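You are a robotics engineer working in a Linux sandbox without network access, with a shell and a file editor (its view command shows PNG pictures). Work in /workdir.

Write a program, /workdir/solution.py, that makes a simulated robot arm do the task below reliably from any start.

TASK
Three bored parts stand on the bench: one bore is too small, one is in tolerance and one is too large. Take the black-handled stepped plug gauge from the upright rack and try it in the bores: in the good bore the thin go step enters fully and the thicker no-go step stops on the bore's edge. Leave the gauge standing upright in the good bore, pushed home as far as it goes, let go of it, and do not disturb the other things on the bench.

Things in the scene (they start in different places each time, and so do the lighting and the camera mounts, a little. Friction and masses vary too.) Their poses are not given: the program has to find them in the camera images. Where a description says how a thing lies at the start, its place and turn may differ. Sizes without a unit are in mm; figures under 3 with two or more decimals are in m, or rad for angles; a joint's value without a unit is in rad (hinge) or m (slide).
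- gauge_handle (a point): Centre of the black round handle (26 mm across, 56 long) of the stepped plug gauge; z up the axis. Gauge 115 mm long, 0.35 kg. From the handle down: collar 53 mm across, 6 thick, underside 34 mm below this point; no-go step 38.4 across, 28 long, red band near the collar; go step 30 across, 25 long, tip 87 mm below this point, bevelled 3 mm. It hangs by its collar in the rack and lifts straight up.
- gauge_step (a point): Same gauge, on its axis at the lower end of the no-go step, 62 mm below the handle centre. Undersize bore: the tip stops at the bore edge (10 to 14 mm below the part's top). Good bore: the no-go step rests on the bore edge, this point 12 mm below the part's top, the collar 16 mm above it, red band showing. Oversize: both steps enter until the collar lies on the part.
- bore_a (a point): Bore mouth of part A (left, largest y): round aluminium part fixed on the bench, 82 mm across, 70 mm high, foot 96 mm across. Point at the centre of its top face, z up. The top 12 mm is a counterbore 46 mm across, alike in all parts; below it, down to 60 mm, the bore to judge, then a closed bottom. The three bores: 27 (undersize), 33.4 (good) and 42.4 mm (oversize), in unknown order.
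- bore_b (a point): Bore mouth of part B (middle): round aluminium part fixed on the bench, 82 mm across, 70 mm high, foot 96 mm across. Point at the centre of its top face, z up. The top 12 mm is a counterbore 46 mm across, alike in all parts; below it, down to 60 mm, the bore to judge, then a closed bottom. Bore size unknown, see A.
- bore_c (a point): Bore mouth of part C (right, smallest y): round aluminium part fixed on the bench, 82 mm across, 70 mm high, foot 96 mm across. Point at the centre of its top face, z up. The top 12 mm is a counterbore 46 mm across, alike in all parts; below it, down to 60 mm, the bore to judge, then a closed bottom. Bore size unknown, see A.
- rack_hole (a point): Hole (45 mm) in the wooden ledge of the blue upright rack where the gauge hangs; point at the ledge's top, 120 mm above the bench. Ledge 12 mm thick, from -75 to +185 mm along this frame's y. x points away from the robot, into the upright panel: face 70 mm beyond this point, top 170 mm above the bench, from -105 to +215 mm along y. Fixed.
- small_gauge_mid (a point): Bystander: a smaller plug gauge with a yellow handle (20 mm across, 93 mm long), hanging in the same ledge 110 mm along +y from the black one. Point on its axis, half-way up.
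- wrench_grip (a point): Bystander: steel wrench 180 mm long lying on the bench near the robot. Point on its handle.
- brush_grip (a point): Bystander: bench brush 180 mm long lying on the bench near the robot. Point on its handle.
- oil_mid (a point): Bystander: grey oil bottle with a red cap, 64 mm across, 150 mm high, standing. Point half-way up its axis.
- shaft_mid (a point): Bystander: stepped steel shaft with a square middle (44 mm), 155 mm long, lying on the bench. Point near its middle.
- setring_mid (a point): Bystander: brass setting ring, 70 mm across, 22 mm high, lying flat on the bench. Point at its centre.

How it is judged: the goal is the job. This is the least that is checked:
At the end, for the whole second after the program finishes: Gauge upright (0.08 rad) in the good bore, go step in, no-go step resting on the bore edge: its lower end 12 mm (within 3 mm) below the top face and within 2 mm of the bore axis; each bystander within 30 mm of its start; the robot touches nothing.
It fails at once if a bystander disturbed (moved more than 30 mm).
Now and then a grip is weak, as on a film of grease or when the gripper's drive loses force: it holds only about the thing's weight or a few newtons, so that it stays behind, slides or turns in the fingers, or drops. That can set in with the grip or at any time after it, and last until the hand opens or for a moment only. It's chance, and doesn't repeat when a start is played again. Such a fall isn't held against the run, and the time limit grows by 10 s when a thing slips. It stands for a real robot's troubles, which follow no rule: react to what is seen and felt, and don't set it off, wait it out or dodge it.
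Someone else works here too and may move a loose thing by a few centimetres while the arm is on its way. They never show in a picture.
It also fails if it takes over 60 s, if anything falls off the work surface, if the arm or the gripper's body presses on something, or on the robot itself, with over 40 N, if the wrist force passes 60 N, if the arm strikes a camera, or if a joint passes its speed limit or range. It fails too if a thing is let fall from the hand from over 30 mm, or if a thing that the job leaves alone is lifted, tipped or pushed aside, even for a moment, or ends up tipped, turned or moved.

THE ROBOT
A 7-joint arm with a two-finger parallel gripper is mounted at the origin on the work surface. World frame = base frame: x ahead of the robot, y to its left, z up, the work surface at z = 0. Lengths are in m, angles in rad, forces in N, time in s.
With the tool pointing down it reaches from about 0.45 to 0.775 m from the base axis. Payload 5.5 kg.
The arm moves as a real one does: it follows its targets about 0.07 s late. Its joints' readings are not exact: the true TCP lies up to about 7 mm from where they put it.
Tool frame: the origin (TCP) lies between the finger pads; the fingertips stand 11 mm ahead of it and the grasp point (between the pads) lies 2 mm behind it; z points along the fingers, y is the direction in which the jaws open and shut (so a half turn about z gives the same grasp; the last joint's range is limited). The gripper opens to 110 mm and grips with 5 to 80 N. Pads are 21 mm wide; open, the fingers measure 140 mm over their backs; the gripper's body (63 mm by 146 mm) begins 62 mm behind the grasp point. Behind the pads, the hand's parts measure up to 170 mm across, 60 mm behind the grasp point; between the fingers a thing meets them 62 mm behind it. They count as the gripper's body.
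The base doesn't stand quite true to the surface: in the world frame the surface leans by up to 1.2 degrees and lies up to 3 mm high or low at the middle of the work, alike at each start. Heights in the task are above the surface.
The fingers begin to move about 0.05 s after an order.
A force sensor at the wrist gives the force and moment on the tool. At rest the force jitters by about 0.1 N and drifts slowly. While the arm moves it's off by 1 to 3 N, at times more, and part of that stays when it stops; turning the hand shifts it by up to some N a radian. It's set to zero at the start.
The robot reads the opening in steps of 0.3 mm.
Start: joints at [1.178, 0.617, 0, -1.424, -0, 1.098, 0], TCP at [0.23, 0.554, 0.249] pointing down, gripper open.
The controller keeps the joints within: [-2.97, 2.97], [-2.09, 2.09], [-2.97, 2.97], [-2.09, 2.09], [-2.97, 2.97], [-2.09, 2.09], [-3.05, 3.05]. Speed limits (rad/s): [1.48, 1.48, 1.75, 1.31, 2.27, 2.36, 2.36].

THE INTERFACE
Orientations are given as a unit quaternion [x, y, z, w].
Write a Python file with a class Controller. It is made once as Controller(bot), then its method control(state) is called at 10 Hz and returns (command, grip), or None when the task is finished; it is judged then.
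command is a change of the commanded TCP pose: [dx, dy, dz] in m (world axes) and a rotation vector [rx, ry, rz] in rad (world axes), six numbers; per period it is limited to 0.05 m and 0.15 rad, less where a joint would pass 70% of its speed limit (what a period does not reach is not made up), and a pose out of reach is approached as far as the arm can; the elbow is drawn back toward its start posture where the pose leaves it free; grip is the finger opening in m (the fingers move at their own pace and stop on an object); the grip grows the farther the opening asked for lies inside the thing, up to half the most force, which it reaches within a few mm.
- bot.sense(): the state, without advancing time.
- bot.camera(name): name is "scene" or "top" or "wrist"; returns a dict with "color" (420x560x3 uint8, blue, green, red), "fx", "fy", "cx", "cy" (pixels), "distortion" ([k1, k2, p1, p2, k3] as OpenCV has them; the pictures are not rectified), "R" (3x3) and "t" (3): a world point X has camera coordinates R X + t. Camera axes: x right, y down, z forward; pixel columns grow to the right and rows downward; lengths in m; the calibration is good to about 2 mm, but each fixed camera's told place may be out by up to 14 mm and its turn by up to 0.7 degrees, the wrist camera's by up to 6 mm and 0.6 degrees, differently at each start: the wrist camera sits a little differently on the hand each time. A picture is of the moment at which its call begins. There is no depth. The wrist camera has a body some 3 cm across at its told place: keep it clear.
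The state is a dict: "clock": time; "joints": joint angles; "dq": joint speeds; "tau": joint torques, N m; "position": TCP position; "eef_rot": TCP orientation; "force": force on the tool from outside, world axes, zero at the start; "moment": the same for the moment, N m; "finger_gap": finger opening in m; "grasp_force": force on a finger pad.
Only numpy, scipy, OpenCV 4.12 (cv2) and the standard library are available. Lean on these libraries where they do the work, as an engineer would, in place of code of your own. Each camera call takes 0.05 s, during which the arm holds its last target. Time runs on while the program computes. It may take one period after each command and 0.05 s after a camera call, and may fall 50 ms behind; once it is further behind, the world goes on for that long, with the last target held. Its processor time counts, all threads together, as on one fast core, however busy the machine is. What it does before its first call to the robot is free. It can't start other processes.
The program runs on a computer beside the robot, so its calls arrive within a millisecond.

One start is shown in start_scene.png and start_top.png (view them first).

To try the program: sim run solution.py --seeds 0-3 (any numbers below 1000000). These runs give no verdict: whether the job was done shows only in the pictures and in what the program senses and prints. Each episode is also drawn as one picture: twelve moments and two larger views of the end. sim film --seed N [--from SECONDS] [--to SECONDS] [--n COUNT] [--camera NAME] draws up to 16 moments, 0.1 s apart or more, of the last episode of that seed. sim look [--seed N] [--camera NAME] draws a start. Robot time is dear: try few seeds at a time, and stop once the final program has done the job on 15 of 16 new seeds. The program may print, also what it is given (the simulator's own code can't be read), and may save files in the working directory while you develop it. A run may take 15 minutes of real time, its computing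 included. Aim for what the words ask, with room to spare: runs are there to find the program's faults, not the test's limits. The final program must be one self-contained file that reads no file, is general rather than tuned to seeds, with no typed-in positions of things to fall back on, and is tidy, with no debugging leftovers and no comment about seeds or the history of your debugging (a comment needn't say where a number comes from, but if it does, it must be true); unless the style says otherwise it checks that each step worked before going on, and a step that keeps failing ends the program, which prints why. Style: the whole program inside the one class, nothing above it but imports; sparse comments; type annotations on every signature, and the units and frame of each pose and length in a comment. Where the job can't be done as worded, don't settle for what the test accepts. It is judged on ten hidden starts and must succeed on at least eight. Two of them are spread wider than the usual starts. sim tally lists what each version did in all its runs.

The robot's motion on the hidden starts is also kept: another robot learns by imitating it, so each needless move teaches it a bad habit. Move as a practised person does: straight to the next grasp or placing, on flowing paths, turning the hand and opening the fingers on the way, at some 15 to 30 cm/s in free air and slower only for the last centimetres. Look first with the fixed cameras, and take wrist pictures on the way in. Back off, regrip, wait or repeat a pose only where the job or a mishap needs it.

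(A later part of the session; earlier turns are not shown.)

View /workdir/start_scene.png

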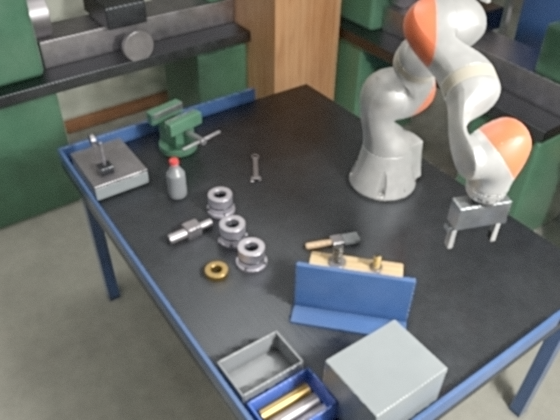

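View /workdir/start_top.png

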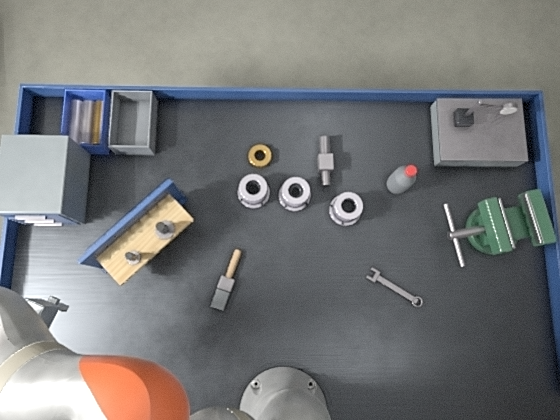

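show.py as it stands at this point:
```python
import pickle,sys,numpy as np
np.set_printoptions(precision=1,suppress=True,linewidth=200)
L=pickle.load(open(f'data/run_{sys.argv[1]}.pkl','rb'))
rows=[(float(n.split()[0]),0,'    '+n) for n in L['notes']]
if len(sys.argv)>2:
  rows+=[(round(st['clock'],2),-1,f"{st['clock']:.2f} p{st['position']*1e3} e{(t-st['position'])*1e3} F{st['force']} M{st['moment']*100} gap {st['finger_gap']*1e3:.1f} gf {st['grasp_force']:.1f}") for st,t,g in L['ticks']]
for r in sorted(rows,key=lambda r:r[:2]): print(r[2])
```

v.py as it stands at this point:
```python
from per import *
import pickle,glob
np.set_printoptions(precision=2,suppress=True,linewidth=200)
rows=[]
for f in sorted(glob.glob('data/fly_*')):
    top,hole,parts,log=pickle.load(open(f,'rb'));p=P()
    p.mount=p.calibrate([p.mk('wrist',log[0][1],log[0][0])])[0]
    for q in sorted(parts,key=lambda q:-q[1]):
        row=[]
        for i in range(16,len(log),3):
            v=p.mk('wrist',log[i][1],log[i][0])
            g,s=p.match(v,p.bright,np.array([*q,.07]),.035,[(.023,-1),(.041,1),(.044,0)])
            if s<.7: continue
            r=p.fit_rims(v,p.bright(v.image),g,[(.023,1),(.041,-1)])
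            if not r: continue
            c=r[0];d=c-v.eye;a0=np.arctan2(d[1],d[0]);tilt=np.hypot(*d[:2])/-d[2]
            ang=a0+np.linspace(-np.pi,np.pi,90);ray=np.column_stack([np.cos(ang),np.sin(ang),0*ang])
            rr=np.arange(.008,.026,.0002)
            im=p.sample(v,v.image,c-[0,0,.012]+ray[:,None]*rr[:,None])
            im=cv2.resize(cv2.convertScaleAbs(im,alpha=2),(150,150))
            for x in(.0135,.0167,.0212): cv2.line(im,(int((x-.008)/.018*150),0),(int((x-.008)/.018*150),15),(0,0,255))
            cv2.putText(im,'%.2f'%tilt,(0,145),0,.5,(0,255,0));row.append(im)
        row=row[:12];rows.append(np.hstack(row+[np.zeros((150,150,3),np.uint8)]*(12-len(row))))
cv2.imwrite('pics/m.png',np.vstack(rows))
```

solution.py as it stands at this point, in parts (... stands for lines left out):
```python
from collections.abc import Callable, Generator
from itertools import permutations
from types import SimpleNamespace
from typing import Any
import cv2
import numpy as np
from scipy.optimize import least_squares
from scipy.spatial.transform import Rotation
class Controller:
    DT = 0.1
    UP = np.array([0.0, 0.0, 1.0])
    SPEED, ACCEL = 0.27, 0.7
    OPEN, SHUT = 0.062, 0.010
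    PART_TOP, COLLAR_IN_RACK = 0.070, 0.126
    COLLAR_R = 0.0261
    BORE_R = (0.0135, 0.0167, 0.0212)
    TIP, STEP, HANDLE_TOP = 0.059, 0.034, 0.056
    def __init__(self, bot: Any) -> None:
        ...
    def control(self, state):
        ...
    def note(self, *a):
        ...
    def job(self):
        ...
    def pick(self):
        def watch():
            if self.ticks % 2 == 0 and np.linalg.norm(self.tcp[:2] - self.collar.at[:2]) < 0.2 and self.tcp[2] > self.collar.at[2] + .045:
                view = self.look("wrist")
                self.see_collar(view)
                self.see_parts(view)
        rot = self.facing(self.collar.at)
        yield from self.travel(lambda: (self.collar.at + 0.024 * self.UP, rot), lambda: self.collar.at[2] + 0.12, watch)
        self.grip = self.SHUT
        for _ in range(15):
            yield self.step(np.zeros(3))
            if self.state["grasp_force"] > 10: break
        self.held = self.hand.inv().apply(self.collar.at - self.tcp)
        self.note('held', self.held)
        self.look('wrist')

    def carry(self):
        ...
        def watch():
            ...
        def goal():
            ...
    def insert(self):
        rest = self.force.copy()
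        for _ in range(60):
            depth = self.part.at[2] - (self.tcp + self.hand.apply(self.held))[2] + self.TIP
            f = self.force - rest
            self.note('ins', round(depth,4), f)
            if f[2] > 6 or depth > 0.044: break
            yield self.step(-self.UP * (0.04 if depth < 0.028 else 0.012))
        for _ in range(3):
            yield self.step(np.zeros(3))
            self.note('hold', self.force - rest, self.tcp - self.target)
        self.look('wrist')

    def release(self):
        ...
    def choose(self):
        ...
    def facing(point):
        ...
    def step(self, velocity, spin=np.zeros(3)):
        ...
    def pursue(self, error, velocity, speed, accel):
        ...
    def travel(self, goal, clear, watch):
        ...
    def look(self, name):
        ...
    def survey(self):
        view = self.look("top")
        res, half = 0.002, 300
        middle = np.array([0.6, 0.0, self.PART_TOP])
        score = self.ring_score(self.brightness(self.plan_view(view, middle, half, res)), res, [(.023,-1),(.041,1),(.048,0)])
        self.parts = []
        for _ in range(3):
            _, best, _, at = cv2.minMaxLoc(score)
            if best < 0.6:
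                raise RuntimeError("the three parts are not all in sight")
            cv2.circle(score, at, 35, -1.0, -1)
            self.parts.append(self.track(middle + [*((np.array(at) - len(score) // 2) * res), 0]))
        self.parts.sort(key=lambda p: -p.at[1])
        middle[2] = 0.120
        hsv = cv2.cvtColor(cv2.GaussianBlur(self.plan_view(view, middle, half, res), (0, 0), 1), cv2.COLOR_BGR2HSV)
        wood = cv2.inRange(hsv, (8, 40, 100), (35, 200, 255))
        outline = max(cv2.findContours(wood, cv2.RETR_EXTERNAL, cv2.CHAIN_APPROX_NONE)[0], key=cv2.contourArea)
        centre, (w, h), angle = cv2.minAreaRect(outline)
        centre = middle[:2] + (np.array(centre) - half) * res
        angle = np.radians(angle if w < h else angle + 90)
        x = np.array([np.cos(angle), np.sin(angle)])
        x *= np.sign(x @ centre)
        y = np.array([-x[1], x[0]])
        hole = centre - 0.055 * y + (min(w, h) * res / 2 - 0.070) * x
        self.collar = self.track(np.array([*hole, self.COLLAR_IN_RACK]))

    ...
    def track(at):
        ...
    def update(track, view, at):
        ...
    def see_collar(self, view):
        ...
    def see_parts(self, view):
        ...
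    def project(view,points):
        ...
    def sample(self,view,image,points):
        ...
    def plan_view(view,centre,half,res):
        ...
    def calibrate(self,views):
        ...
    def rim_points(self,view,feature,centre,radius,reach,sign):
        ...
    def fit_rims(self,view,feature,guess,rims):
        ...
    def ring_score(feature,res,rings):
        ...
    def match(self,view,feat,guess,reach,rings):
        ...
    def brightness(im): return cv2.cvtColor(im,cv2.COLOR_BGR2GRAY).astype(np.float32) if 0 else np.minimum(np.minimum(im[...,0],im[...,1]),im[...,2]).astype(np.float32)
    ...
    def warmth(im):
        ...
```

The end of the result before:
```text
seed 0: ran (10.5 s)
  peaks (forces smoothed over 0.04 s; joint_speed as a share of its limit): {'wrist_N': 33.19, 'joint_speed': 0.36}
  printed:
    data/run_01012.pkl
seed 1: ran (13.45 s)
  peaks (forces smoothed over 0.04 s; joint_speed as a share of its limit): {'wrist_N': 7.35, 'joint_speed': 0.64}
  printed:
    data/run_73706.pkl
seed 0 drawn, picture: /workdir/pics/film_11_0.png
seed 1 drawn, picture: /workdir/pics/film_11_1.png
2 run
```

```bash
cd /workdir; python show.py 01012 1; python show.py 73706 1 | tail -n 110
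```

View /workdir/pics/film_11_1.png

```text
0.00 p[229.7 554.3 248.5] e[ 4.6 -5.3 -2.5] F[0. 0. 0.] M[-0.2 -0.1 -0.3] gap 110.5 gf 0.0
    0.00 mount [-0.005   0.0025  0.0015] 22.349155
0.20 p[231.2 552.5 247.6] e[ 12.3 -14.   -1.6] F[-1.5  1.9  0.7] M[ 5.5  5.8 -0.2] gap 101.3 gf 0.0
0.30 p[237.3 545.5 246. ] e[ 20.  -22.8  -0. ] F[-1.2  1.2  0.3] M[4.6 5.5 0.2] gap 70.0 gf 0.0
0.40 p[248.1 533.3 245.9] e[ 27.  -30.9   0.1] F[-2.2  1.   1. ] M[ 5.2  3.7 -0.5] gap 62.9 gf 0.0
0.50 p[263.3 516.1 246. ] e[ 29.6 -34.    0. ] F[-0.6  1.1  0.8] M[ 4.8  2.1 -0.1] gap 62.0 gf 0.0
0.60 p[281.1 495.8 246. ] e[ 29.6 -34.1  -0. ] F[-1.2  0.1 -0.1] M[ 1.3 -1.   0.2] gap 62.0 gf 0.0
0.70 p[298.9 475.5 246. ] e[ 29.5 -34.1  -0. ] F[-1.2  0.   0.2] M[ 0.7 -1.5  0. ] gap 62.0 gf 0.0
0.80 p[316.7 455.2 246. ] e[ 29.5 -34.1  -0. ] F[-0.6  0.5 -1.1] M[ 1.3 -2.1 -0.1] gap 62.0 gf 0.0
0.90 p[334.5 434.9 246. ] e[ 29.5 -34.1  -0. ] F[-0.7 -1.1 -0.6] M[ 1.  -1.8  0.8] gap 62.0 gf 0.0
1.00 p[352.3 414.6 246. ] e[ 28.  -35.3  -4.8] F[ 0.9  0.4 -1.2] M[ 0.6 -1.5 -0.1] gap 62.0 gf 0.0
    1.00 collar 0.7 [0.4612 0.2719 0.1204]
1.15 p[370.  393.3 244.3] e[ 26.6 -35.6  -3.1] F[-0.8  3.1  0.6] M[19.3 11.4  0.6] gap 62.0 gf 0.0
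1.25 p[385.7 372.3 241.3] e[ 27.2 -36.1   0.4] F[-0.   0.2 -0.7] M[-0.  -1.8 -0.1] gap 62.0 gf 0.0
    1.25 collar 0.76 [0.4612 0.2729 0.1226]
    1.25 part 0 0.72 [0.4196 0.0559 0.066 ] [ 3.2  2.7 14. ]
1.40 p[402.5 350.2 241.4] e[ 26.7 -35.5   0.4] F[-1.5  4.8 -0.9] M[19.1 10.8  0.5] gap 62.0 gf 0.0
1.50 p[418.4 329.4 241.7] e[ 23.9 -31.8   0.3] F[ 1.4  1.4 -0.1] M[ 1.  -3.6  0.2] gap 62.0 gf 0.0
    1.50 collar 0.74 [0.4613 0.273  0.1227]
    1.50 part 0 0.87 [0.4195 0.0566 0.0664] [ 3.   1.5 20.5]
1.65 p[434.  308.6 241.9] e[ 18.  -23.8  -6.5] F[-0.6  2.9  1.3] M[14.7  7.4  1.4] gap 62.0 gf 0.0
1.75 p[445.6 293.6 239.7] e[ 12.8 -17.  -18. ] F[1.2 0.2 0.7] M[-3.6 -5.8  0.7] gap 62.0 gf 0.0
    1.75 collar 0.77 [0.4615 0.2732 0.1234]
    1.75 part 0 0.88 [0.4196 0.0581 0.0678] [ 4.8  1.5 34. ]
1.90 p[454.5 282.  230.5] e[  6.7  -9.  -28.8] F[0.8 0.6 1.8] M[ 5.7 -0.1  0.4] gap 62.0 gf 0.0
2.00 p[459.5 275.7 215. ] e[  1.7  -2.5 -33.3] F[ 1.6 -1.2  1.3] M[-5.1 -6.8  0.8] gap 62.0 gf 0.0
    2.00 collar 0.75 [0.4615 0.2733 0.1238]
    2.00 part 0 0.73 [0.4192 0.0569 0.0667] [ 5.   1.5 35.9]
2.15 p[461.5 273.1 194.5] e[ -0.3   0.1 -29.8] F[0.4 0.6 1.8] M[-0.5 -6.   0.2] gap 62.0 gf 0.0
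2.25 p[461.4 273.2 176.2] e[  0.   -0.1 -23. ] F[ 1.3 -0.4  0.7] M[-1.9 -1.8  0.8] gap 62.0 gf 0.0
    2.25 collar 0.72 [0.462  0.2731 0.1245]
2.40 p[461.4 273.2 160.5] e[  0.   -0.1 -13.2] F[ 0.9 -0.4  0.5] M[-0.4 -3.4  0.3] gap 62.0 gf 0.0
2.50 p[461.3 273.1 151.4] e[ 0.1  0.  -4.1] F[ 0.2 -0.6 -1.2] M[-2.  -2.8  0.9] gap 62.0 gf 0.0
2.60 p[461.2 273.  147.4] e[ 0.1  0.1 -0.1] F[ 0.6 -0.6 -0.9] M[-1.9 -3.   1.2] gap 52.8 gf 0.0
2.70 p[461.4 273.1 147.3] e[0. 0. 7.] F[ 0.6  0.6 -1.5] M[ 4.8 -3.3  1.2] gap 25.5 gf 40.0
    2.70 held [-0.      0.      0.0241]
2.90 p[461.2 273.  149.7] e[ 0.2  0.1 18.6] F[ 1.  -0.9 -3.9] M[-1.7 -1.8  0.8] gap 25.5 gf 40.0
3.00 p[461.1 273.  158.9] e[ 0.2  0.1 29.4] F[-0.1 -2.  -3.7] M[-2.3 -2.7  0.9] gap 25.5 gf 40.0
3.15 p[461.1 273.  175.3] e[ 0.3  0.1 29.8] F[ 0.8 -0.4 -6.3] M[-3.   0.3 -0.3] gap 25.5 gf 40.0
3.25 p[461.4 273.1 193.6] e[-0.3 -7.  22.8] F[ 1.1 -0.7 -1.9] M[-0.9 -4.6  0.9] gap 25.5 gf 40.0
3.40 p[461.2 270.6 209.2] e[ -0.6 -18.5  13.1] F[-0.2  0.1 -3.8] M[8.4 0.7 0.8] gap 25.5 gf 40.0
3.50 p[460.9 261.4 218.1] e[ -1.2 -30.3   4.2] F[ 1.8  1.4 -3.1] M[ 8.9 -5.2  0.9] gap 25.5 gf 40.0
    3.50 part 0 0.88 [0.4198 0.0583 0.0686] [ 2.2  3.6 49.1]
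3.65 p[460.3 244.7 222.3] e[ -1.7 -40.6   0. ] F[-0.1  2.6 -3.6] M[25.1 -3.5  1.1] gap 25.5 gf 40.0
3.75 p[459.5 222.1 222.2] e[ -1.9 -45.    0.1] F[ 1.   0.5 -3.2] M[ 6.  -4.5  0.3] gap 25.5 gf 40.0
    3.75 part 0 0.89 [0.4199 0.0583 0.068 ] [ 4.2  2.5 45.9]
3.90 p[458.4 194.5 222.2] e[ -1.9 -44.3   0. ] F[ 1.5  2.6 -4.5] M[29.8 -4.8  1.6] gap 25.5 gf 40.0
4.00 p[457.4 168.3 222.2] e[ -3.8 -44.9   0.1] F[-0.4  0.3 -3.2] M[-2.7 -4.3  0.3] gap 25.5 gf 40.0
    4.00 part 0 0.9 [0.4204 0.0587 0.0682] [ 6.8  2.2 43.2]
    4.00 part 1 0.81 [ 0.4411 -0.067   0.0697] [53.9  1.5  5.7]
4.15 p[455.6 140.5 222.2] e[ -5. -44.   0.] F[ 2.1  1.5 -3.5] M[28.9 -8.3  1.9] gap 25.5 gf 40.0
4.25 p[452.7 114.5 222.2] e[ -5.1 -44.8   0.1] F[ 1.2 -2.4 -1.8] M[-3.1 -6.   1.5] gap 25.5 gf 40.0
    4.25 part 0 0.75 [0.4206 0.0589 0.0681] [ 5.3  8.4 31.2]
    4.25 part 1 0.87 [ 0.4414 -0.067   0.0696] [75.6  1.5  1.5]
4.40 p[449.6  86.8 222.2] e[ -5. -44.   0.] F[ 0.2  3.7 -2.8] M[26.5 -9.3  1.9] gap 25.5 gf 40.0
4.50 p[446.8  60.8 222.2] e[ -5.1 -44.8   0.1] F[ 1.3 -0.7 -4.1] M[-4.6 -5.3  1.5] gap 25.5 gf 40.0
    4.50 part 1 0.88 [ 0.4419 -0.067   0.0698] [78.1  1.5  1.5]
4.65 p[443.7  33.2 222.2] e[ -5.  -44.    0.1] F[ 2.7  2.6 -3.5] M[27.  -8.8  1.7] gap 25.5 gf 40.0
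4.75 p[440.8   7.2 222.2] e[ -5.1 -44.9   0.1] F[ 0.3 -2.7 -1.7] M[-4.4 -5.4  1. ] gap 25.5 gf 40.0
    4.75 part 0 0.67 [0.4216 0.0599 0.0687] [17.1 10.3 24.3]
    4.75 part 1 0.89 [ 0.4422 -0.0669  0.0699] [60.5  1.5  1.5]
4.90 p[437.7 -20.5 222.2] e[ -5.  -44.    0.1] F[ 2.6  1.5 -2.2] M[26.3 -9.4  1.8] gap 25.5 gf 40.0
5.00 p[434.9 -46.4 222.2] e[ -5.9 -44.8   0.1] F[ 2.9 -2.4 -2.8] M[-4.8 -5.8  0.6] gap 25.5 gf 40.0
    5.00 part 0 0.94 [0.4221 0.0601 0.07  ] [ 2.3  4.6 26.4]
    5.00 part 1 0.86 [ 0.4426 -0.0666  0.0714] [28.5  1.5  7.9]
    5.00 part 2 0.88 [ 0.4088 -0.2364  0.0711] [ 1.5 93.6  1.5]
5.15 p[431.5 -74.1 222.2] e[ -6.2 -43.9   0.1] F[-1.   1.5 -5.1] M[25.1 -9.3  1.8] gap 25.5 gf 40.0
5.25 p[ 428.  -100.   222.2] e[ -6.4 -44.8   0.1] F[ 1.4 -4.1 -1.9] M[-6.  -5.5  1.8] gap 25.5 gf 40.0
    5.25 part 0 0.92 [0.4225 0.0604 0.0705] [ 1.6  2.8 30.6]
    5.25 part 1 0.84 [ 0.4429 -0.0666  0.0718] [28.   1.5 10.3]
    5.25 part 2 0.89 [ 0.4091 -0.2365  0.0713] [ 5.7 69.7  1.5]
5.40 p[ 424.1 -127.5  222.2] e[ -6.2 -44.    0.1] F[ 0.6  3.6 -4.9] M[ 24.3 -10.9   2.5] gap 25.5 gf 40.0
5.50 p[ 420.6 -153.4  222.2] e[ -6.  -42.2   0.1] F[-0.3 -2.7 -2.5] M[-5.3 -5.8  1.2] gap 25.5 gf 40.0
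    5.50 part 0 0.87 [0.4224 0.0614 0.0699] [ 4.9  1.5 33.5]
    5.50 part 1 0.91 [ 0.4432 -0.0662  0.0716] [25.1  2.1  1.5]
    5.50 part 2 0.89 [ 0.4089 -0.2364  0.0708] [ 6.3 41.5  1.5]
5.65 p[ 416.8 -180.1  222.2] e[ -4.7 -34.1   0.1] F[ 0.8  1.9 -2.1] M[19.7 -8.6  2.3] gap 25.5 gf 40.0
5.75 p[ 413.9 -201.5  222.2] e[ -3.5 -25.7  -6.9] F[ 1.3 -3.7 -2. ] M[-13.4  -4.1   2.2] gap 25.5 gf 40.0
    5.75 part 1 0.9 [ 0.4433 -0.066   0.072 ] [23.1  8.7  1.5]
    5.75 part 2 0.89 [ 0.4095 -0.236   0.0724] [ 6.5 22.5  1.5]
5.90 p[ 411.5 -218.9  219.7] e[ -2.1 -15.9 -18.4] F[ 1.6 -1.6 -0.6] M[ 6.2 -7.2  2.2] gap 25.5 gf 40.0
6.00 p[ 410.3 -229.6  210.5] e[ -0.9  -6.4 -27.2] F[ 2.3 -1.8 -0.5] M[-14.   -4.2   1.5] gap 25.5 gf 40.0
    6.00 part 1 0.88 [ 0.4434 -0.0662  0.0728] [28.7 12.5  1.5]
    6.00 part 2 0.69 [ 0.4095 -0.236   0.0723] [46.7 24.   1.5]
6.15 p[ 409.5 -235.4  194.7] e[ -0.1  -0.6 -23.8] F[ 0.7 -1.7  0.5] M[-9.6 -7.2  2. ] gap 25.5 gf 40.0
6.25 p[ 409.3 -236.   179.3] e[  0.   -0.1 -15.4] F[-0.2 -2.4 -3.4] M[-7.3 -2.9  1.9] gap 25.5 gf 40.0
    6.25 part 1 0.79 [ 0.4433 -0.0668  0.0734] [33.2 15.7  1.5]
6.40 p[ 409.3 -236.1  168.2] e[ 0.1 -0.  -8.3] F[ 0.9 -1.8 -2.6] M[-8.4 -5.   2.2] gap 25.5 gf 40.0
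    6.40 ins -0.0131 [0. 0. 0.]
6.50 p[ 409.3 -236.   162.6] e[ 0.1 -0.1 -6.7] F[ 0.1 -1.8 -3.5] M[-7.9 -3.3  1.8] gap 25.5 gf 40.0
    6.50 ins -0.0075 [-0.8583 -0.0058 -0.9061]
6.60 p[ 409.3 -236.   158.5] e[ 0.1 -0.  -6.6] F[ 0.6 -2.1 -3. ] M[-8.5 -3.3  2.2] gap 25.5 gf 40.0
    6.60 ins -0.0034 [-0.2856 -0.2378 -0.3843]
6.70 p[ 409.3 -236.   154.5] e[ 0.1 -0.  -6.6] F[ 2.  -1.7 -2.3] M[-7.1 -4.4  1.7] gap 25.5 gf 40.0
    6.70 ins 0.0006 [1.0454 0.0987 0.3608]
6.80 p[ 409.3 -236.   150.5] e[ 0.1 -0.  -6.6] F[ 0.6 -2.  -3. ] M[-6.6 -3.6  2. ] gap 25.5 gf 40.0
    6.80 ins 0.0046 [-0.2841 -0.1513 -0.3535]
6.90 p[ 409.3 -236.   146.5] e[ 0.1 -0.  -6.6] F[ 0.5 -1.7 -1.8] M[-7.8 -3.6  1.2] gap 25.5 gf 40.0
    6.90 ins 0.0086 [-0.4118  0.1185  0.8806]
7.00 p[ 409.3 -236.   142.5] e[ 0.1 -0.  -6.6] F[ 0.9 -1.6 -2.6] M[-8.  -4.   1.1] gap 25.5 gf 40.0
    7.00 ins 0.0126 [-0.0334  0.2336  0.061 ]
7.10 p[ 409.3 -236.   138.5] e[ 0.1 -0.  -6.6] F[ 1.1 -1.4 -2.3] M[-7.4 -3.6  2.2] gap 25.5 gf 40.0
    7.10 ins 0.0166 [0.2169 0.4555 0.3337]
7.20 p[ 409.3 -236.   134.5] e[ 0.1 -0.  -6.6] F[ 0.7 -1.6 -2.7] M[-7.2 -3.9  2. ] gap 25.5 gf 40.0
    7.20 ins 0.0206 [-0.2101  0.2039 -0.0233]
7.30 p[ 409.3 -236.   130.5] e[ 0.1 -0.  -6.6] F[ 1.  -1.8 -3.1] M[-7.8 -4.4  1. ] gap 25.5 gf 40.0
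    7.30 ins 0.0246 [ 0.0474  0.0488 -0.4667]
7.40 p[ 409.3 -236.   126.5] e[ 0.1 -0.  -3.8] F[ 0.9 -1.7 -2. ] M[-12.8  -4.9   2.4] gap 25.5 gf 40.0
    7.40 ins 0.0286 [-0.0546  0.1741  0.5823]
7.50 p[ 409.2 -236.   123.5] e[ 0.1 -0.  -2. ] F[ 1.  -2.2 -3.1] M[-20.1  -3.5   1.9] gap 25.5 gf 40.0
    7.50 ins 0.0316 [ 0.0526 -0.3918 -0.4757]
7.60 p[ 409.3 -236.1  122.2] e[ 0.1 -0.  -1.9] F[ 1.1 -2.1 -2.9] M[-20.5  -5.3   2. ] gap 25.5 gf 40.0
    7.60 ins 0.0329 [ 0.1998 -0.2516 -0.3187]
7.70 p[ 409.3 -236.1  121.1] e[ 0.1  0.  -1.9] F[ 1.1 -2.  -3. ] M[-21.3  -4.8   2.1] gap 25.5 gf 40.0
    7.70 ins 0.0341 [ 0.1608 -0.1542 -0.3549]
7.80 p[ 409.3 -236.1  119.9] e[ 0.1  0.  -2. ] F[ 1.3 -1.8 -2.8] M[-22.3  -4.7   1.6] gap 25.5 gf 40.0
    7.80 ins 0.0353 [ 0.4135 -0.0142 -0.1224]
7.90 p[ 409.3 -236.1  118.7] e[ 0.  -0.  -0.8] F[-1.4  0.5 14.8] M[14.8 41.6  1.6] gap 25.5 gf 40.0
    7.90 ins 0.0364 [-2.3025  2.3436 17.4439]
8.00 p[ 409.6 -236.2  118.5] e[-0.2  0.1 -0.6] F[-4.2  1.6 33.9] M[40.7 96.9  2.3] gap 25.5 gf 40.0
    8.00 hold [-5.1079  3.4249 36.5123] [ 0.0002 -0.0001  0.0006]
8.10 p[ 409.6 -236.2  118.5] e[-0.3  0.2 -0.6] F[-3.7  1.7 32.4] M[38.7 92.1  1.8] gap 25.5 gf 40.0
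    8.10 hold [-4.6702  3.4912 35.0347] [ 0.0003 -0.0002  0.0006]
8.20 p[ 409.6 -236.2  118.5] e[-0.3  0.2 -0.6] F[-3.8  1.5 32. ] M[37.4 91.4  1.6] gap 25.5 gf 40.0
    8.20 hold [-4.678   3.301  34.5974] [ 0.0003 -0.0002  0.0006]
8.35 p[ 409.5 -236.1  118.2] e[-0.2  0.1 -0.3] F[ 0.4 -1.8 -0.1] M[-5.2 -1.6  2.4] gap 34.4 gf 0.0
8.45 p[ 409.4 -236.1  117.9] e[-0. -0. -0.] F[ 1.  -1.6  0.2] M[-6.7 -4.3  2.2] gap 58.0 gf 0.0
8.55 p[ 409.4 -236.1  117.9] e[ 0. -0.  7.] F[ 1.  -1.7 -0. ] M[-7.6 -4.5  2.6] gap 61.4 gf 0.0
8.65 p[ 409.2 -236.   120.4] e[ 0.1 -0.  18.5] F[ 0.8 -3.3 -1.9] M[-8.2 -3.1  1.9] gap 62.0 gf 0.0
8.75 p[ 409.2 -236.   129.7] e[ 0.1 -0.1 29.3] F[ 2.3 -1.3 -0.7] M[-7.1 -4.6  1.5] gap 62.0 gf 0.0
8.85 p[ 409.3 -236.   145.6] e[ 0.  -0.1 28.7] F[-0.3 -1.1 -2.4] M[-7.4 -4.9  2.2] gap 62.0 gf 0.0
8.95 p[ 409.5 -236.1  163.8] e[-0.1  0.1 20.3] F[-1.  -3.  -0.2] M[-8.4 -4.1  1.7] gap 62.0 gf 0.0
9.05 p[ 409.5 -236.1  177.4] e[-0.2  0.1 10.5] F[ 0.1 -2.7  1.1] M[-7.3 -2.9  1.4] gap 62.0 gf 0.0
9.15 p[ 409.5 -236.1  185.3] e[-0.2  0.1  2.7] F[ 1.5 -1.8  1. ] M[-7.2 -4.5  1.4] gap 62.0 gf 0.0
    5.80 part 0 0.82 [0.4355 0.1194 0.065 ] [56.   1.5  1.5]
    5.80 part 1 0.57 [ 0.533  -0.0403  0.0707] [ 2.2  2.7 13.4]
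5.95 p[442.3 157.7 258.7] e[ 20.  -78.6 -16.5] F[-4.4  2.9 -0.9] M[17.7  8.7 -0.3] gap 10.1 gf 0.0
6.05 p[460.4 138.9 258.8] e[ 14.7 -83.1 -16.6] F[ 0.1 -1.5  1.7] M[ 2.8 -6.   0. ] gap 10.1 gf 0.0
    6.05 part 0 0.84 [0.4352 0.12   0.0655] [82.9  1.5  1.5]
    6.05 part 1 0.88 [ 0.5331 -0.0407  0.07  ] [ 2.4  2.  14.2]
6.20 p[477.6 117.3 258.7] e[  7.7 -86.5 -16.5] F[-2.8  4.6  0.5] M[21.9  2.4 -1. ] gap 10.1 gf 0.0
6.30 p[489.1  94.1 258.8] e[  6.3 -88.4 -16.5] F[ 0.4  0.2 -1. ] M[ 2.5 -8.5  0.2] gap 10.1 gf 0.0
    6.30 part 0 0.82 [0.4353 0.1208 0.0663] [86.9  1.5  1.5]
    6.30 part 1 0.88 [ 0.5331 -0.0409  0.0694] [ 2.2  2.9 21.7]
6.45 p[499.6  68.3 258.7] e[  6.  -87.6 -16.5] F[-1.   3.3 -1.2] M[21.7  1.4  0.1] gap 10.1 gf 0.0
6.55 p[509.5  44.2 258.8] e[  6.3 -88.4 -16.5] F[-1.5  2.1  1.4] M[ 1.  -6.1 -0.2] gap 10.1 gf 0.0
    6.55 part 0 0.78 [0.4352 0.1217 0.0662] [90.4  1.5  1.5]
    6.55 part 1 0.88 [ 0.533  -0.041   0.0689] [ 1.5  4.  25.3]
6.70 p[520.   18.3 258.7] e[  6.  -87.6 -16.5] F[-4.3  0.4  0.8] M[20.9  1.4  0.2] gap 10.1 gf 0.0
6.80 p[529.9  -5.8 258.8] e[  6.4 -88.4 -16.6] F[-2.4  1.4 -2.6] M[ 0.  -6.2  0.9] gap 10.1 gf 0.0
    6.80 part 0 0.77 [0.4359 0.1212 0.0682] [69.8  1.5  1.5]
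    6.80 part 1 0.87 [ 0.5332 -0.0409  0.0697] [ 1.5  6.2 25.8]
    6.80 part 2 0.68 [ 0.5609 -0.2395  0.0723] [ 1.5 55.3  1.5]
6.95 p[540.4 -31.7 258.7] e[  6.2 -87.5 -16.5] F[-4.5  4.1  0.5] M[21.   0.7  0.2] gap 10.1 gf 0.0
7.05 p[550.4 -55.8 258.8] e[  6.5 -88.3 -16.6] F[ 0.2  0.7 -0.7] M[-0.6 -5.9  0.5] gap 10.1 gf 0.0
    7.05 part 0 0.74 [0.4351 0.1224 0.0672] [56.   1.5  1.5]
    7.05 part 1 0.89 [ 0.5329 -0.0403  0.0692] [ 1.5  4.1 37.1]
    7.05 part 2 0.87 [ 0.5607 -0.2398  0.0715] [ 1.5 55.3  1.5]
7.20 p[561.  -81.5 258.7] e[  6.2 -87.6 -16.5] F[-3.4  4.8 -1.1] M[21.   0.8  0.7] gap 10.1 gf 0.0
7.30 p[ 571.1 -105.7  258.9] e[  6.4 -88.3 -16.6] F[-1.3 -1.9 -0.9] M[-0.9 -6.3  0.7] gap 10.1 gf 0.0
    7.30 part 0 0.69 [0.4342 0.1244 0.0658] [46.8  1.5  1.5]
    7.30 part 1 0.88 [ 0.5328 -0.0398  0.0691] [ 2.8  5.4 38.3]
    7.30 part 2 0.88 [ 0.5607 -0.2396  0.0718] [ 1.5 55.8  1.5]
7.45 p[ 581.7 -131.5  258.8] e[  5.4 -85.8 -16.5] F[-1.2  3.9  2. ] M[19.4  0.9  0.3] gap 10.1 gf 0.0
7.55 p[ 591.4 -155.1  258.9] e[  3.1 -80.4 -16.6] F[-2.1 -1.4  0.2] M[-3.9 -6.3  1. ] gap 10.1 gf 0.0
    7.55 part 1 0.73 [ 0.5325 -0.0389  0.0687] [13.5 17.8 27.7]
    7.55 part 2 0.87 [ 0.5601 -0.2395  0.0706] [ 2.2 63.8  1.5]
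7.70 p[ 600.5 -177.4  258.7] e[ -0.5 -71.  -23.5] F[-2.3  1.8  0.6] M[12.3 -1.7  0.2] gap 10.1 gf 0.0
7.80 p[ 607.  -193.3  256.4] e[ -3.9 -63.1 -35.2] F[-2.1 -1.   3. ] M[-8.4 -6.1  0.6] gap 10.1 gf 0.0
    7.80 part 1 0.76 [ 0.5322 -0.0378  0.068 ] [ 6.   4.9 37.5]
    7.80 part 2 0.86 [ 0.5601 -0.2393  0.071 ] [ 2.5 64.9  1.5]
7.95 p[ 611.8 -205.1  246.8] e[ -7.8 -53.3 -43.7] F[-0.   1.6  2.9] M[ 2.6 -4.3  0.9] gap 10.1 gf 0.0
8.05 p[ 614.  -210.7  231.8] e[-10.2 -47.7 -41.6] F[-2.1  0.7 -0.5] M[-9.  -6.9  0.9] gap 10.1 gf 0.0
    8.05 part 1 0.79 [ 0.5321 -0.0379  0.0686] [ 7.2  3.6 33.7]
    8.05 part 2 0.87 [ 0.56   -0.2393  0.0712] [ 1.5 69.9  1.5]
8.20 p[ 614.5 -212.2  214.9] e[-10.6 -46.2 -32. ] F[-0.8  1.5  0.8] M[-4.1 -6.   1.3] gap 10.1 gf 0.0
8.30 p[ 614.4 -212.1  204.5] e[-10.5 -46.4 -25.6] F[-2.1  1.3  0.4] M[-3.4 -5.1  1. ] gap 10.1 gf 0.0
    8.30 part 2 0.86 [ 0.5605 -0.2393  0.0724] [ 1.5 80.1  1.5]
    8.30 ins -0.0322 [0. 0. 0.]
8.45 p[ 614.4 -212.1  197.9] e[-10.5 -46.4 -23. ] F[-0.7  0.3  0.3] M[-3.6 -5.5  1.1] gap 10.1 gf 0.0
    8.45 ins -0.0256 [ 1.4346 -0.9799 -0.0441]
8.55 p[ 614.4 -212.1  194.1] e[-10.6 -46.4 -23.2] F[-1.5  0.7  0.1] M[-3.1 -4.6  1.1] gap 10.1 gf 0.0
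    8.55 ins -0.0217 [ 0.6008 -0.5677 -0.2683]
8.65 p[ 614.4 -212.1  190.1] e[-10.5 -46.4 -23.2] F[-1.6  0.5  0.1] M[-2.5 -4.6  0.5] gap 10.1 gf 0.0
    8.65 ins -0.0177 [ 0.4785 -0.8129 -0.2792]
8.75 p[ 614.4 -212.1  186.1] e[-10.5 -46.4 -23.2] F[-0.8  0.2  0.1] M[-4.2 -5.   0.7] gap 10.1 gf 0.0
    8.75 ins -0.0137 [ 1.2759 -1.1013 -0.2718]
8.85 p[ 614.4 -212.1  182.1] e[-10.5 -46.4 -23.2] F[-1.1 -0.3  0.2] M[-2.8 -3.8  1.7] gap 10.1 gf 0.0
    8.85 ins -0.0097 [ 1.0343 -1.6182 -0.1129]
8.95 p[ 614.4 -212.1  178.1] e[-10.5 -46.4 -23.2] F[-1.6  0.3 -0.3] M[-2.8 -5.2  0.9] gap 10.1 gf 0.0
    8.95 ins -0.0057 [ 0.4859 -1.0268 -0.6721]
9.05 p[ 614.4 -212.1  174.1] e[-10.5 -46.4 -23.2] F[-0.6  0.1 -0.4] M[-3.1 -4.5  1.2] gap 10.1 gf 0.0
    9.05 ins -0.0017 [ 1.515  -1.1634 -0.7582]
9.15 p[ 614.4 -212.1  170.1] e[-10.5 -46.4 -23.2] F[-1.2  0.3  0.6] M[-3.  -4.5  0.4] gap 10.1 gf 0.0
    9.15 ins 0.0023 [ 0.9435 -1.0336  0.2407]
9.25 p[ 614.4 -212.1  166.1] e[-10.5 -46.4 -23.2] F[-0.7  0.5  0.5] M[-3.2 -4.7  1.3] gap 10.1 gf 0.0
    9.25 ins 0.0063 [ 1.4492 -0.8013  0.1576]
9.35 p[ 614.4 -212.1  162.1] e[-10.5 -46.4 -23.2] F[-1.6 -0.1  0.2] M[-2.3 -4.8  0.8] gap 10.1 gf 0.0
    9.35 ins 0.0103 [ 0.5372 -1.4485 -0.1308]
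9.45 p[ 614.4 -212.1  158.1] e[-10.5 -46.4 -23.2] F[-1.6  0.7 -0. ] M[-3.4 -4.8  0.9] gap 10.1 gf 0.0
    9.45 ins 0.0143 [ 0.5119 -0.6011 -0.3758]
9.55 p[ 614.4 -212.1  154.1] e[-10.5 -46.4 -23.2] F[-1.   0.8  0.5] M[-3.3 -4.5  1.1] gap 10.1 gf 0.0
    9.55 ins 0.0183 [ 1.1569 -0.4747  0.1182]
9.65 p[ 614.4 -212.1  150.1] e[-10.5 -46.4 -23.2] F[-1.  -0.2  0.2] M[-3.  -4.6  0.1] gap 10.1 gf 0.0
    9.65 ins 0.0223 [ 1.0587 -1.4844 -0.2006]
9.75 p[ 614.4 -212.1  146.1] e[-10.5 -46.4 -23.2] F[-1.2  0.3  0.8] M[-3.2 -4.4  0.2] gap 10.1 gf 0.0
    9.75 ins 0.0263 [ 0.8887 -0.9522  0.4122]
9.85 p[ 614.4 -212.1  142.1] e[-10.5 -46.4 -20.4] F[-1.3  0.   0.6] M[-3.2 -5.2  1.3] gap 10.1 gf 0.0
    9.85 ins 0.0303 [ 0.8325 -1.2612  0.2465]
9.95 p[ 614.4 -212.   139. ] e[-10.5 -46.4 -18.6] F[-1.5  0.3 -0.6] M[-3.4 -4.9  1. ] gap 10.1 gf 0.0
    9.95 ins 0.0333 [ 0.6211 -1.0273 -1.0041]
10.05 p[ 614.4 -212.1  137.8] e[-10.5 -46.4 -18.5] F[-0.8  0.4  0.5] M[-2.8 -4.9  1.7] gap 10.1 gf 0.0
    10.05 ins 0.0346 [ 1.3108 -0.8816  0.1244]
10.15 p[ 614.4 -212.1  136.6] e[-10.5 -46.4 -18.5] F[-1.1  0.1  0.6] M[-3.6 -5.5  1.1] gap 10.1 gf 0.0
    10.15 ins 0.0357 [ 0.9658 -1.1793  0.2665]
10.25 p[ 614.4 -212.1  135.4] e[-10.5 -46.4 -18.5] F[-1.   0.1  0.3] M[-2.9 -4.8  1.2] gap 10.1 gf 0.0
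    10.25 ins 0.0369 [ 1.1381 -1.1588 -0.0201]
10.35 p[ 614.4 -212.1  134.2] e[-10.5 -46.4 -18.5] F[-1.  -0.   0.3] M[-3.4 -4.4  1.1] gap 10.1 gf 0.0
    10.35 ins 0.0381 [ 1.0934 -1.3306 -0.0777]
10.45 p[ 614.4 -212.1  133. ] e[-10.5 -46.4 -18.5] F[-1.1  0.3  0.7] M[-2.5 -4.7  0.3] gap 10.1 gf 0.0
    10.45 ins 0.0393 [ 0.992  -0.9897  0.3112]
10.55 p[ 614.4 -212.1  131.8] e[-10.5 -46.4 -18.5] F[-1.1  0.  -0.1] M[-3.  -5.   0.9] gap 10.1 gf 0.0
    10.55 ins 0.0405 [ 1.0359 -1.2924 -0.4354]
10.65 p[ 614.4 -212.1  130.6] e[-10.5 -46.4 -18.5] F[-1.   0.2 -0.1] M[-3.8 -5.3  1.1] gap 10.1 gf 0.0
    10.65 ins 0.0417 [ 1.0931 -1.0779 -0.4075]
10.75 p[ 614.4 -212.1  129.4] e[-10.5 -46.4 -18.5] F[-1.   0.4 -0.1] M[-3.2 -4.5  0.3] gap 10.1 gf 0.0
    10.75 ins 0.0429 [ 1.0658 -0.8557 -0.4957]
10.85 p[ 614.4 -212.1  128.2] e[-10.5 -46.4 -17.3] F[-1.4  0.7  0.5] M[-3.3 -4.5  0.2] gap 10.1 gf 0.0
    10.85 ins 0.0441 [ 0.7015 -0.5732  0.0976]
10.95 p[ 614.4 -212.1  127.4] e[-10.5 -46.4 -16.5] F[-1.   0.5  0.1] M[-2.9 -5.1  0.5] gap 10.1 gf 0.0
    10.95 hold [ 1.1475 -0.8326 -0.2447] [0.0105 0.0464 0.0165]
11.05 p[ 614.4 -212.1  127.4] e[-10.5 -46.4 -16.5] F[-1.1  0.4  0.1] M[-2.9 -5.   0.4] gap 10.1 gf 0.0
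    11.05 hold [ 1.0398 -0.9156 -0.2355] [0.0105 0.0464 0.0165]
11.15 p[ 614.4 -212.1  127.4] e[-10.5 -46.4 -16.5] F[-1.   0.3 -0.1] M[-3.9 -4.   1.5] gap 10.1 gf 0.0
    11.15 hold [ 1.0906 -0.9735 -0.4375] [0.0105 0.0464 0.0165]
11.30 p[ 614.4 -212.1  127.4] e[-10.5 -46.4 -16.5] F[-1.1  0.4 -0.1] M[-3.  -5.3  0.4] gap 19.0 gf 0.0
11.40 p[ 614.4 -212.1  127.4] e[-10.5 -46.4 -16.5] F[-1.   0.3  0.1] M[-3.2 -4.9  1. ] gap 52.2 gf 0.0
11.50 p[ 614.4 -212.1  127.4] e[-10.5 -46.4  -9.5] F[-1.   0.3 -0. ] M[-3.8 -4.5  1.1] gap 60.8 gf 0.0
11.60 p[ 614.3 -212.   129.8] e[-10.4 -46.4   2.1] F[-2.1  0.5 -1.2] M[-3.5 -4.4  1.6] gap 61.7 gf 0.0
11.70 p[ 614.3 -212.   139. ] e[-10.4 -46.4  12.9] F[-1.9  0.2 -2.5] M[-3.  -5.1  1.7] gap 62.0 gf 0.0
11.80 p[ 614.3 -212.   155. ] e[-10.4 -46.4  12.3] F[-0.6  1.3 -0.7] M[-4.  -5.3  1.6] gap 62.0 gf 0.0
11.90 p[ 614.6 -212.1  173.3] e[-10.7 -46.3   3.7] F[-1.4  1.   2.6] M[-3.2 -6.6  1.1] gap 62.0 gf 0.0
12.00 p[ 614.6 -212.1  187. ] e[-10.7 -46.3  -6.1] F[ 0.  -0.8  0.2] M[-3.1 -6.1  1.1] gap 62.0 gf 0.0
12.10 p[ 614.6 -212.1  194.8] e[-10.7 -46.3 -14. ] F[-0.1  0.9 -0.1] M[-4.  -5.1  0.9] gap 62.0 gf 0.0
```

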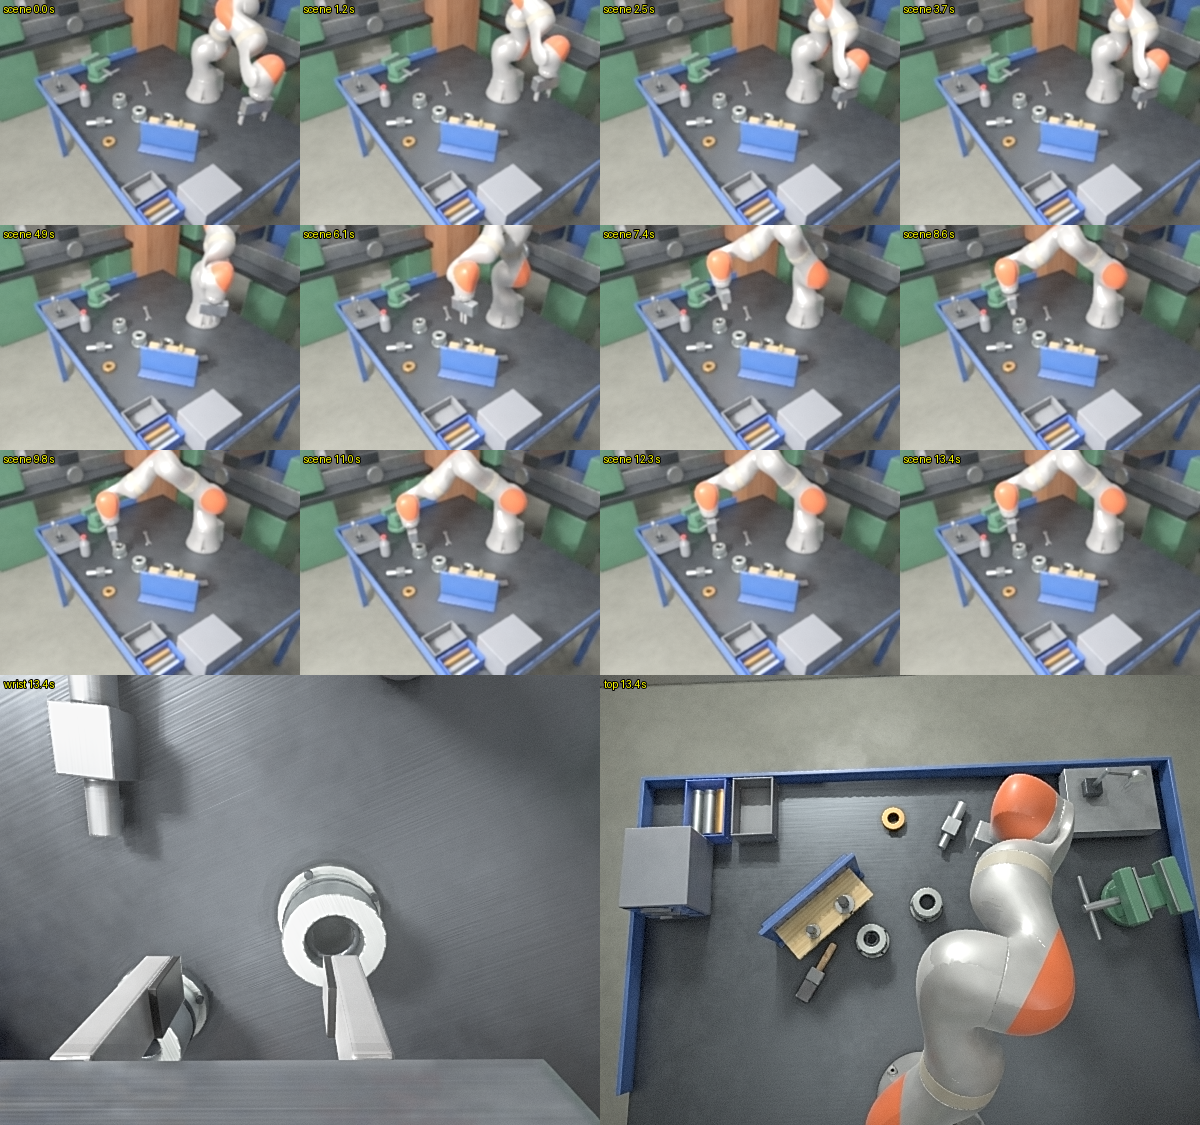

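```bash
cd /workdir; cat > views.py <<'E'
import pickle,sys,cv2,numpy as np
L=pickle.load(open(f'data/run_{sys.argv[1]}.pkl','rb'))
t0,t1=float(sys.argv[2]),float(sys.argv[3])
vs=[(t,v) for n,t,v in L['views'] if t0<=t<=t1]
idx=np.unique(np.linspace(0,len(vs)-1,12).round().astype(int));o=[]
for i in idx:
    t,v=vs[i];im=v.image.copy()
    if len(sys.argv)>4: im=cv2.resize(im[150:390,100:420],(560,420),interpolation=cv2.INTER_CUBIC)
    cv2.putText(im,'%.2f'%t,(5,20),0,.7,(0,255,255),2);o.append(im)
o+=[o[0]*0]*(-len(o)%3)
cv2.imwrite('pics/m.png',np.vstack([np.hstack(o[i:i+3]) for i in range(0,len(o),3)]))
E
python views.py 01012 2.2 10 z
```

View /workdir/pics/m.png

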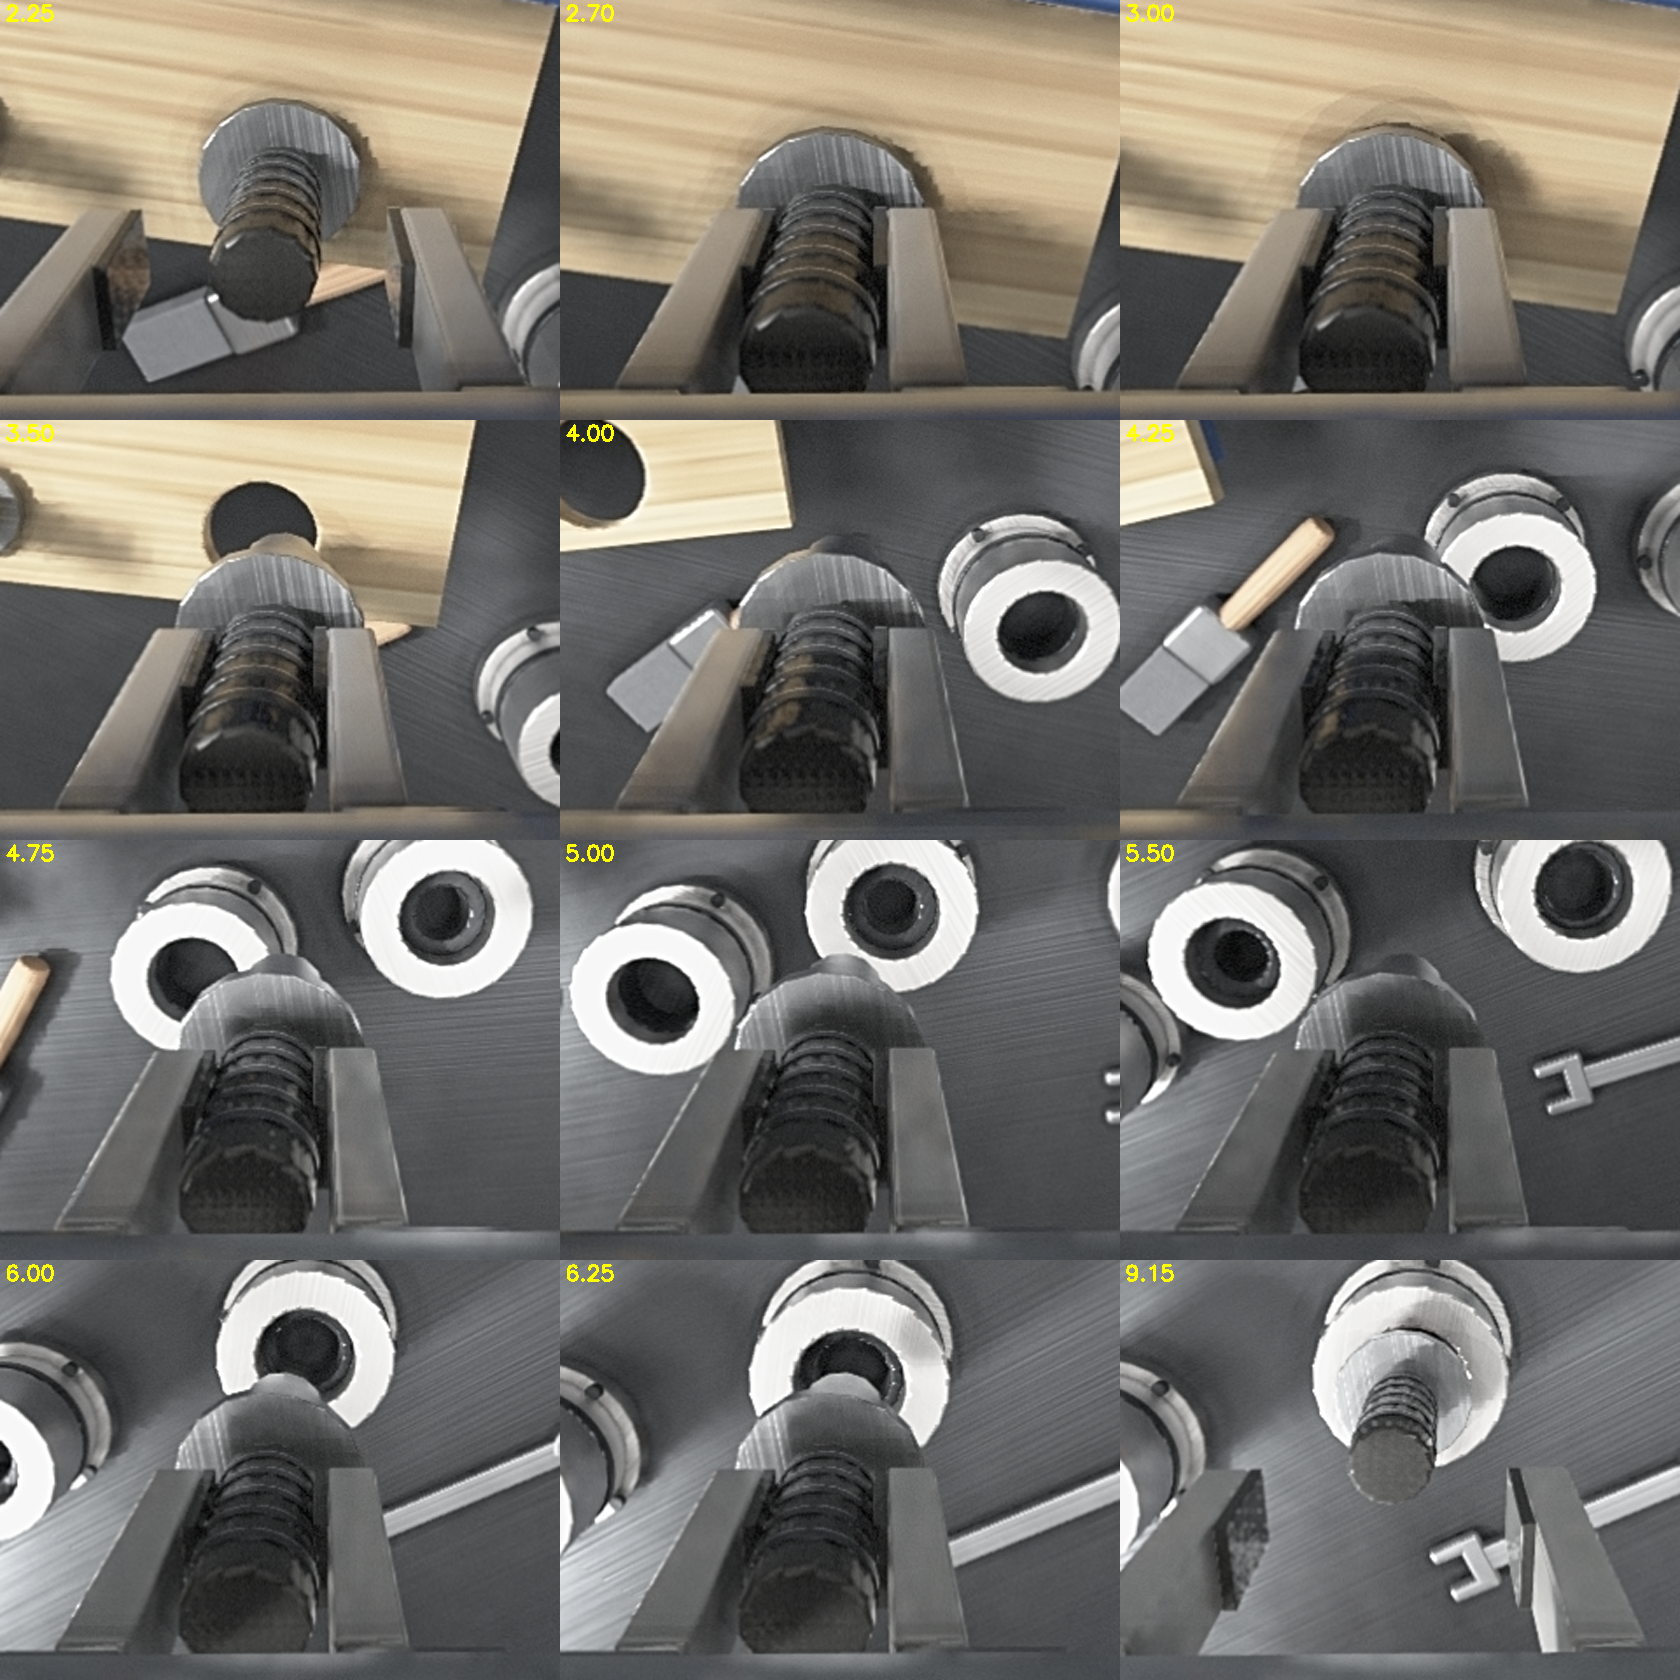

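```bash
cd /workdir; python - <<'E'
s=open('solution.py').read()
s=s.replace('''        outline = max(cv2.findContours(wood, cv2.RETR_EXTERNAL, cv2.CHAIN_APPROX_NONE)[0], key=cv2.contourArea)
        centre, (w, h), angle = cv2.minAreaRect(outline)
''','''        cv2.drawContours(wood, cv2.findContours(wood, cv2.RETR_EXTERNAL, cv2.CHAIN_APPROX_SIMPLE)[0], -1, 255, -1)
        wood = cv2.morphologyEx(wood, cv2.MORPH_OPEN, cv2.getStructuringElement(cv2.MORPH_ELLIPSE, (17, 17)))
        boxes = [cv2.minAreaRect(c) for c in cv2.findContours(wood, cv2.RETR_EXTERNAL, cv2.CHAIN_APPROX_SIMPLE)[0]]
        centre, (w, h), angle = min(boxes, key=lambda b: np.abs(np.sort(b[1]) * res - [0.104, 0.260]).sum())
        self.note('ledge', w, h)
''').replace("(8, 40, 100), (35, 200, 255)","(11, 40, 90), (35, 170, 255)")
s=s.replace('''            if f[2] > 6 or''','''            if depth > 0: self.grip = self.gap0 - 0.0012
            if f[2] > 6 or''').replace("        self.note('held'","        self.gap0 = self.state['finger_gap']\n        self.note('held'")
open('solution.py','w').write(s)
E
cat solution.py dbg_tail.py > dev.py; sim run dev.py --seeds 1-8 | grep -v drawn
```

```text
seed 1: ran (10.55 s)
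  peaks (forces smoothed over 0.04 s; joint_speed as a share of its limit): {'wrist_N': 21.17, 'joint_speed': 0.31}
  printed:
    data/run_73706.pkl
seed 2: ran (9.05 s)
  peaks (forces smoothed over 0.04 s; joint_speed as a share of its limit): {'wrist_N': 9.49, 'joint_speed': 0.29}
  printed:
    data/run_92240.pkl
seed 3: ran (9.1 s)
  peaks (forces smoothed over 0.04 s; joint_speed as a share of its limit): {'wrist_N': 41.5, 'joint_speed': 0.31}
  printed:
    data/run_04334.pkl
seed 4: ran (11.25 s)
  peaks (forces smoothed over 0.04 s; joint_speed as a share of its limit): {'wrist_N': 27.28, 'joint_speed': 0.46}
  printed:
    data/run_76403.pkl
seed 5: ran (10.55 s)
  peaks (forces smoothed over 0.04 s; joint_speed as a share of its limit): {'wrist_N': 22.45, 'joint_speed': 0.48}
  printed:
    data/run_87748.pkl
seed 6: ran (10.25 s)
  peaks (forces smoothed over 0.04 s; joint_speed as a share of its limit): {'wrist_N': 36.38, 'joint_speed': 0.3}
  printed:
    data/run_11430.pkl
seed 7: ran (11.4 s)
  peaks (forces smoothed over 0.04 s; joint_speed as a share of its limit): {'wrist_N': 31.85, 'joint_speed': 0.55}
  printed:
    data/run_68403.pkl
seed 8: ran (9.05 s)
  peaks (forces smoothed over 0.04 s; joint_speed as a share of its limit): {'wrist_N': 55.12, 'joint_speed': 0.32}
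  printed:
    data/run_09652.pkl
8 run
```

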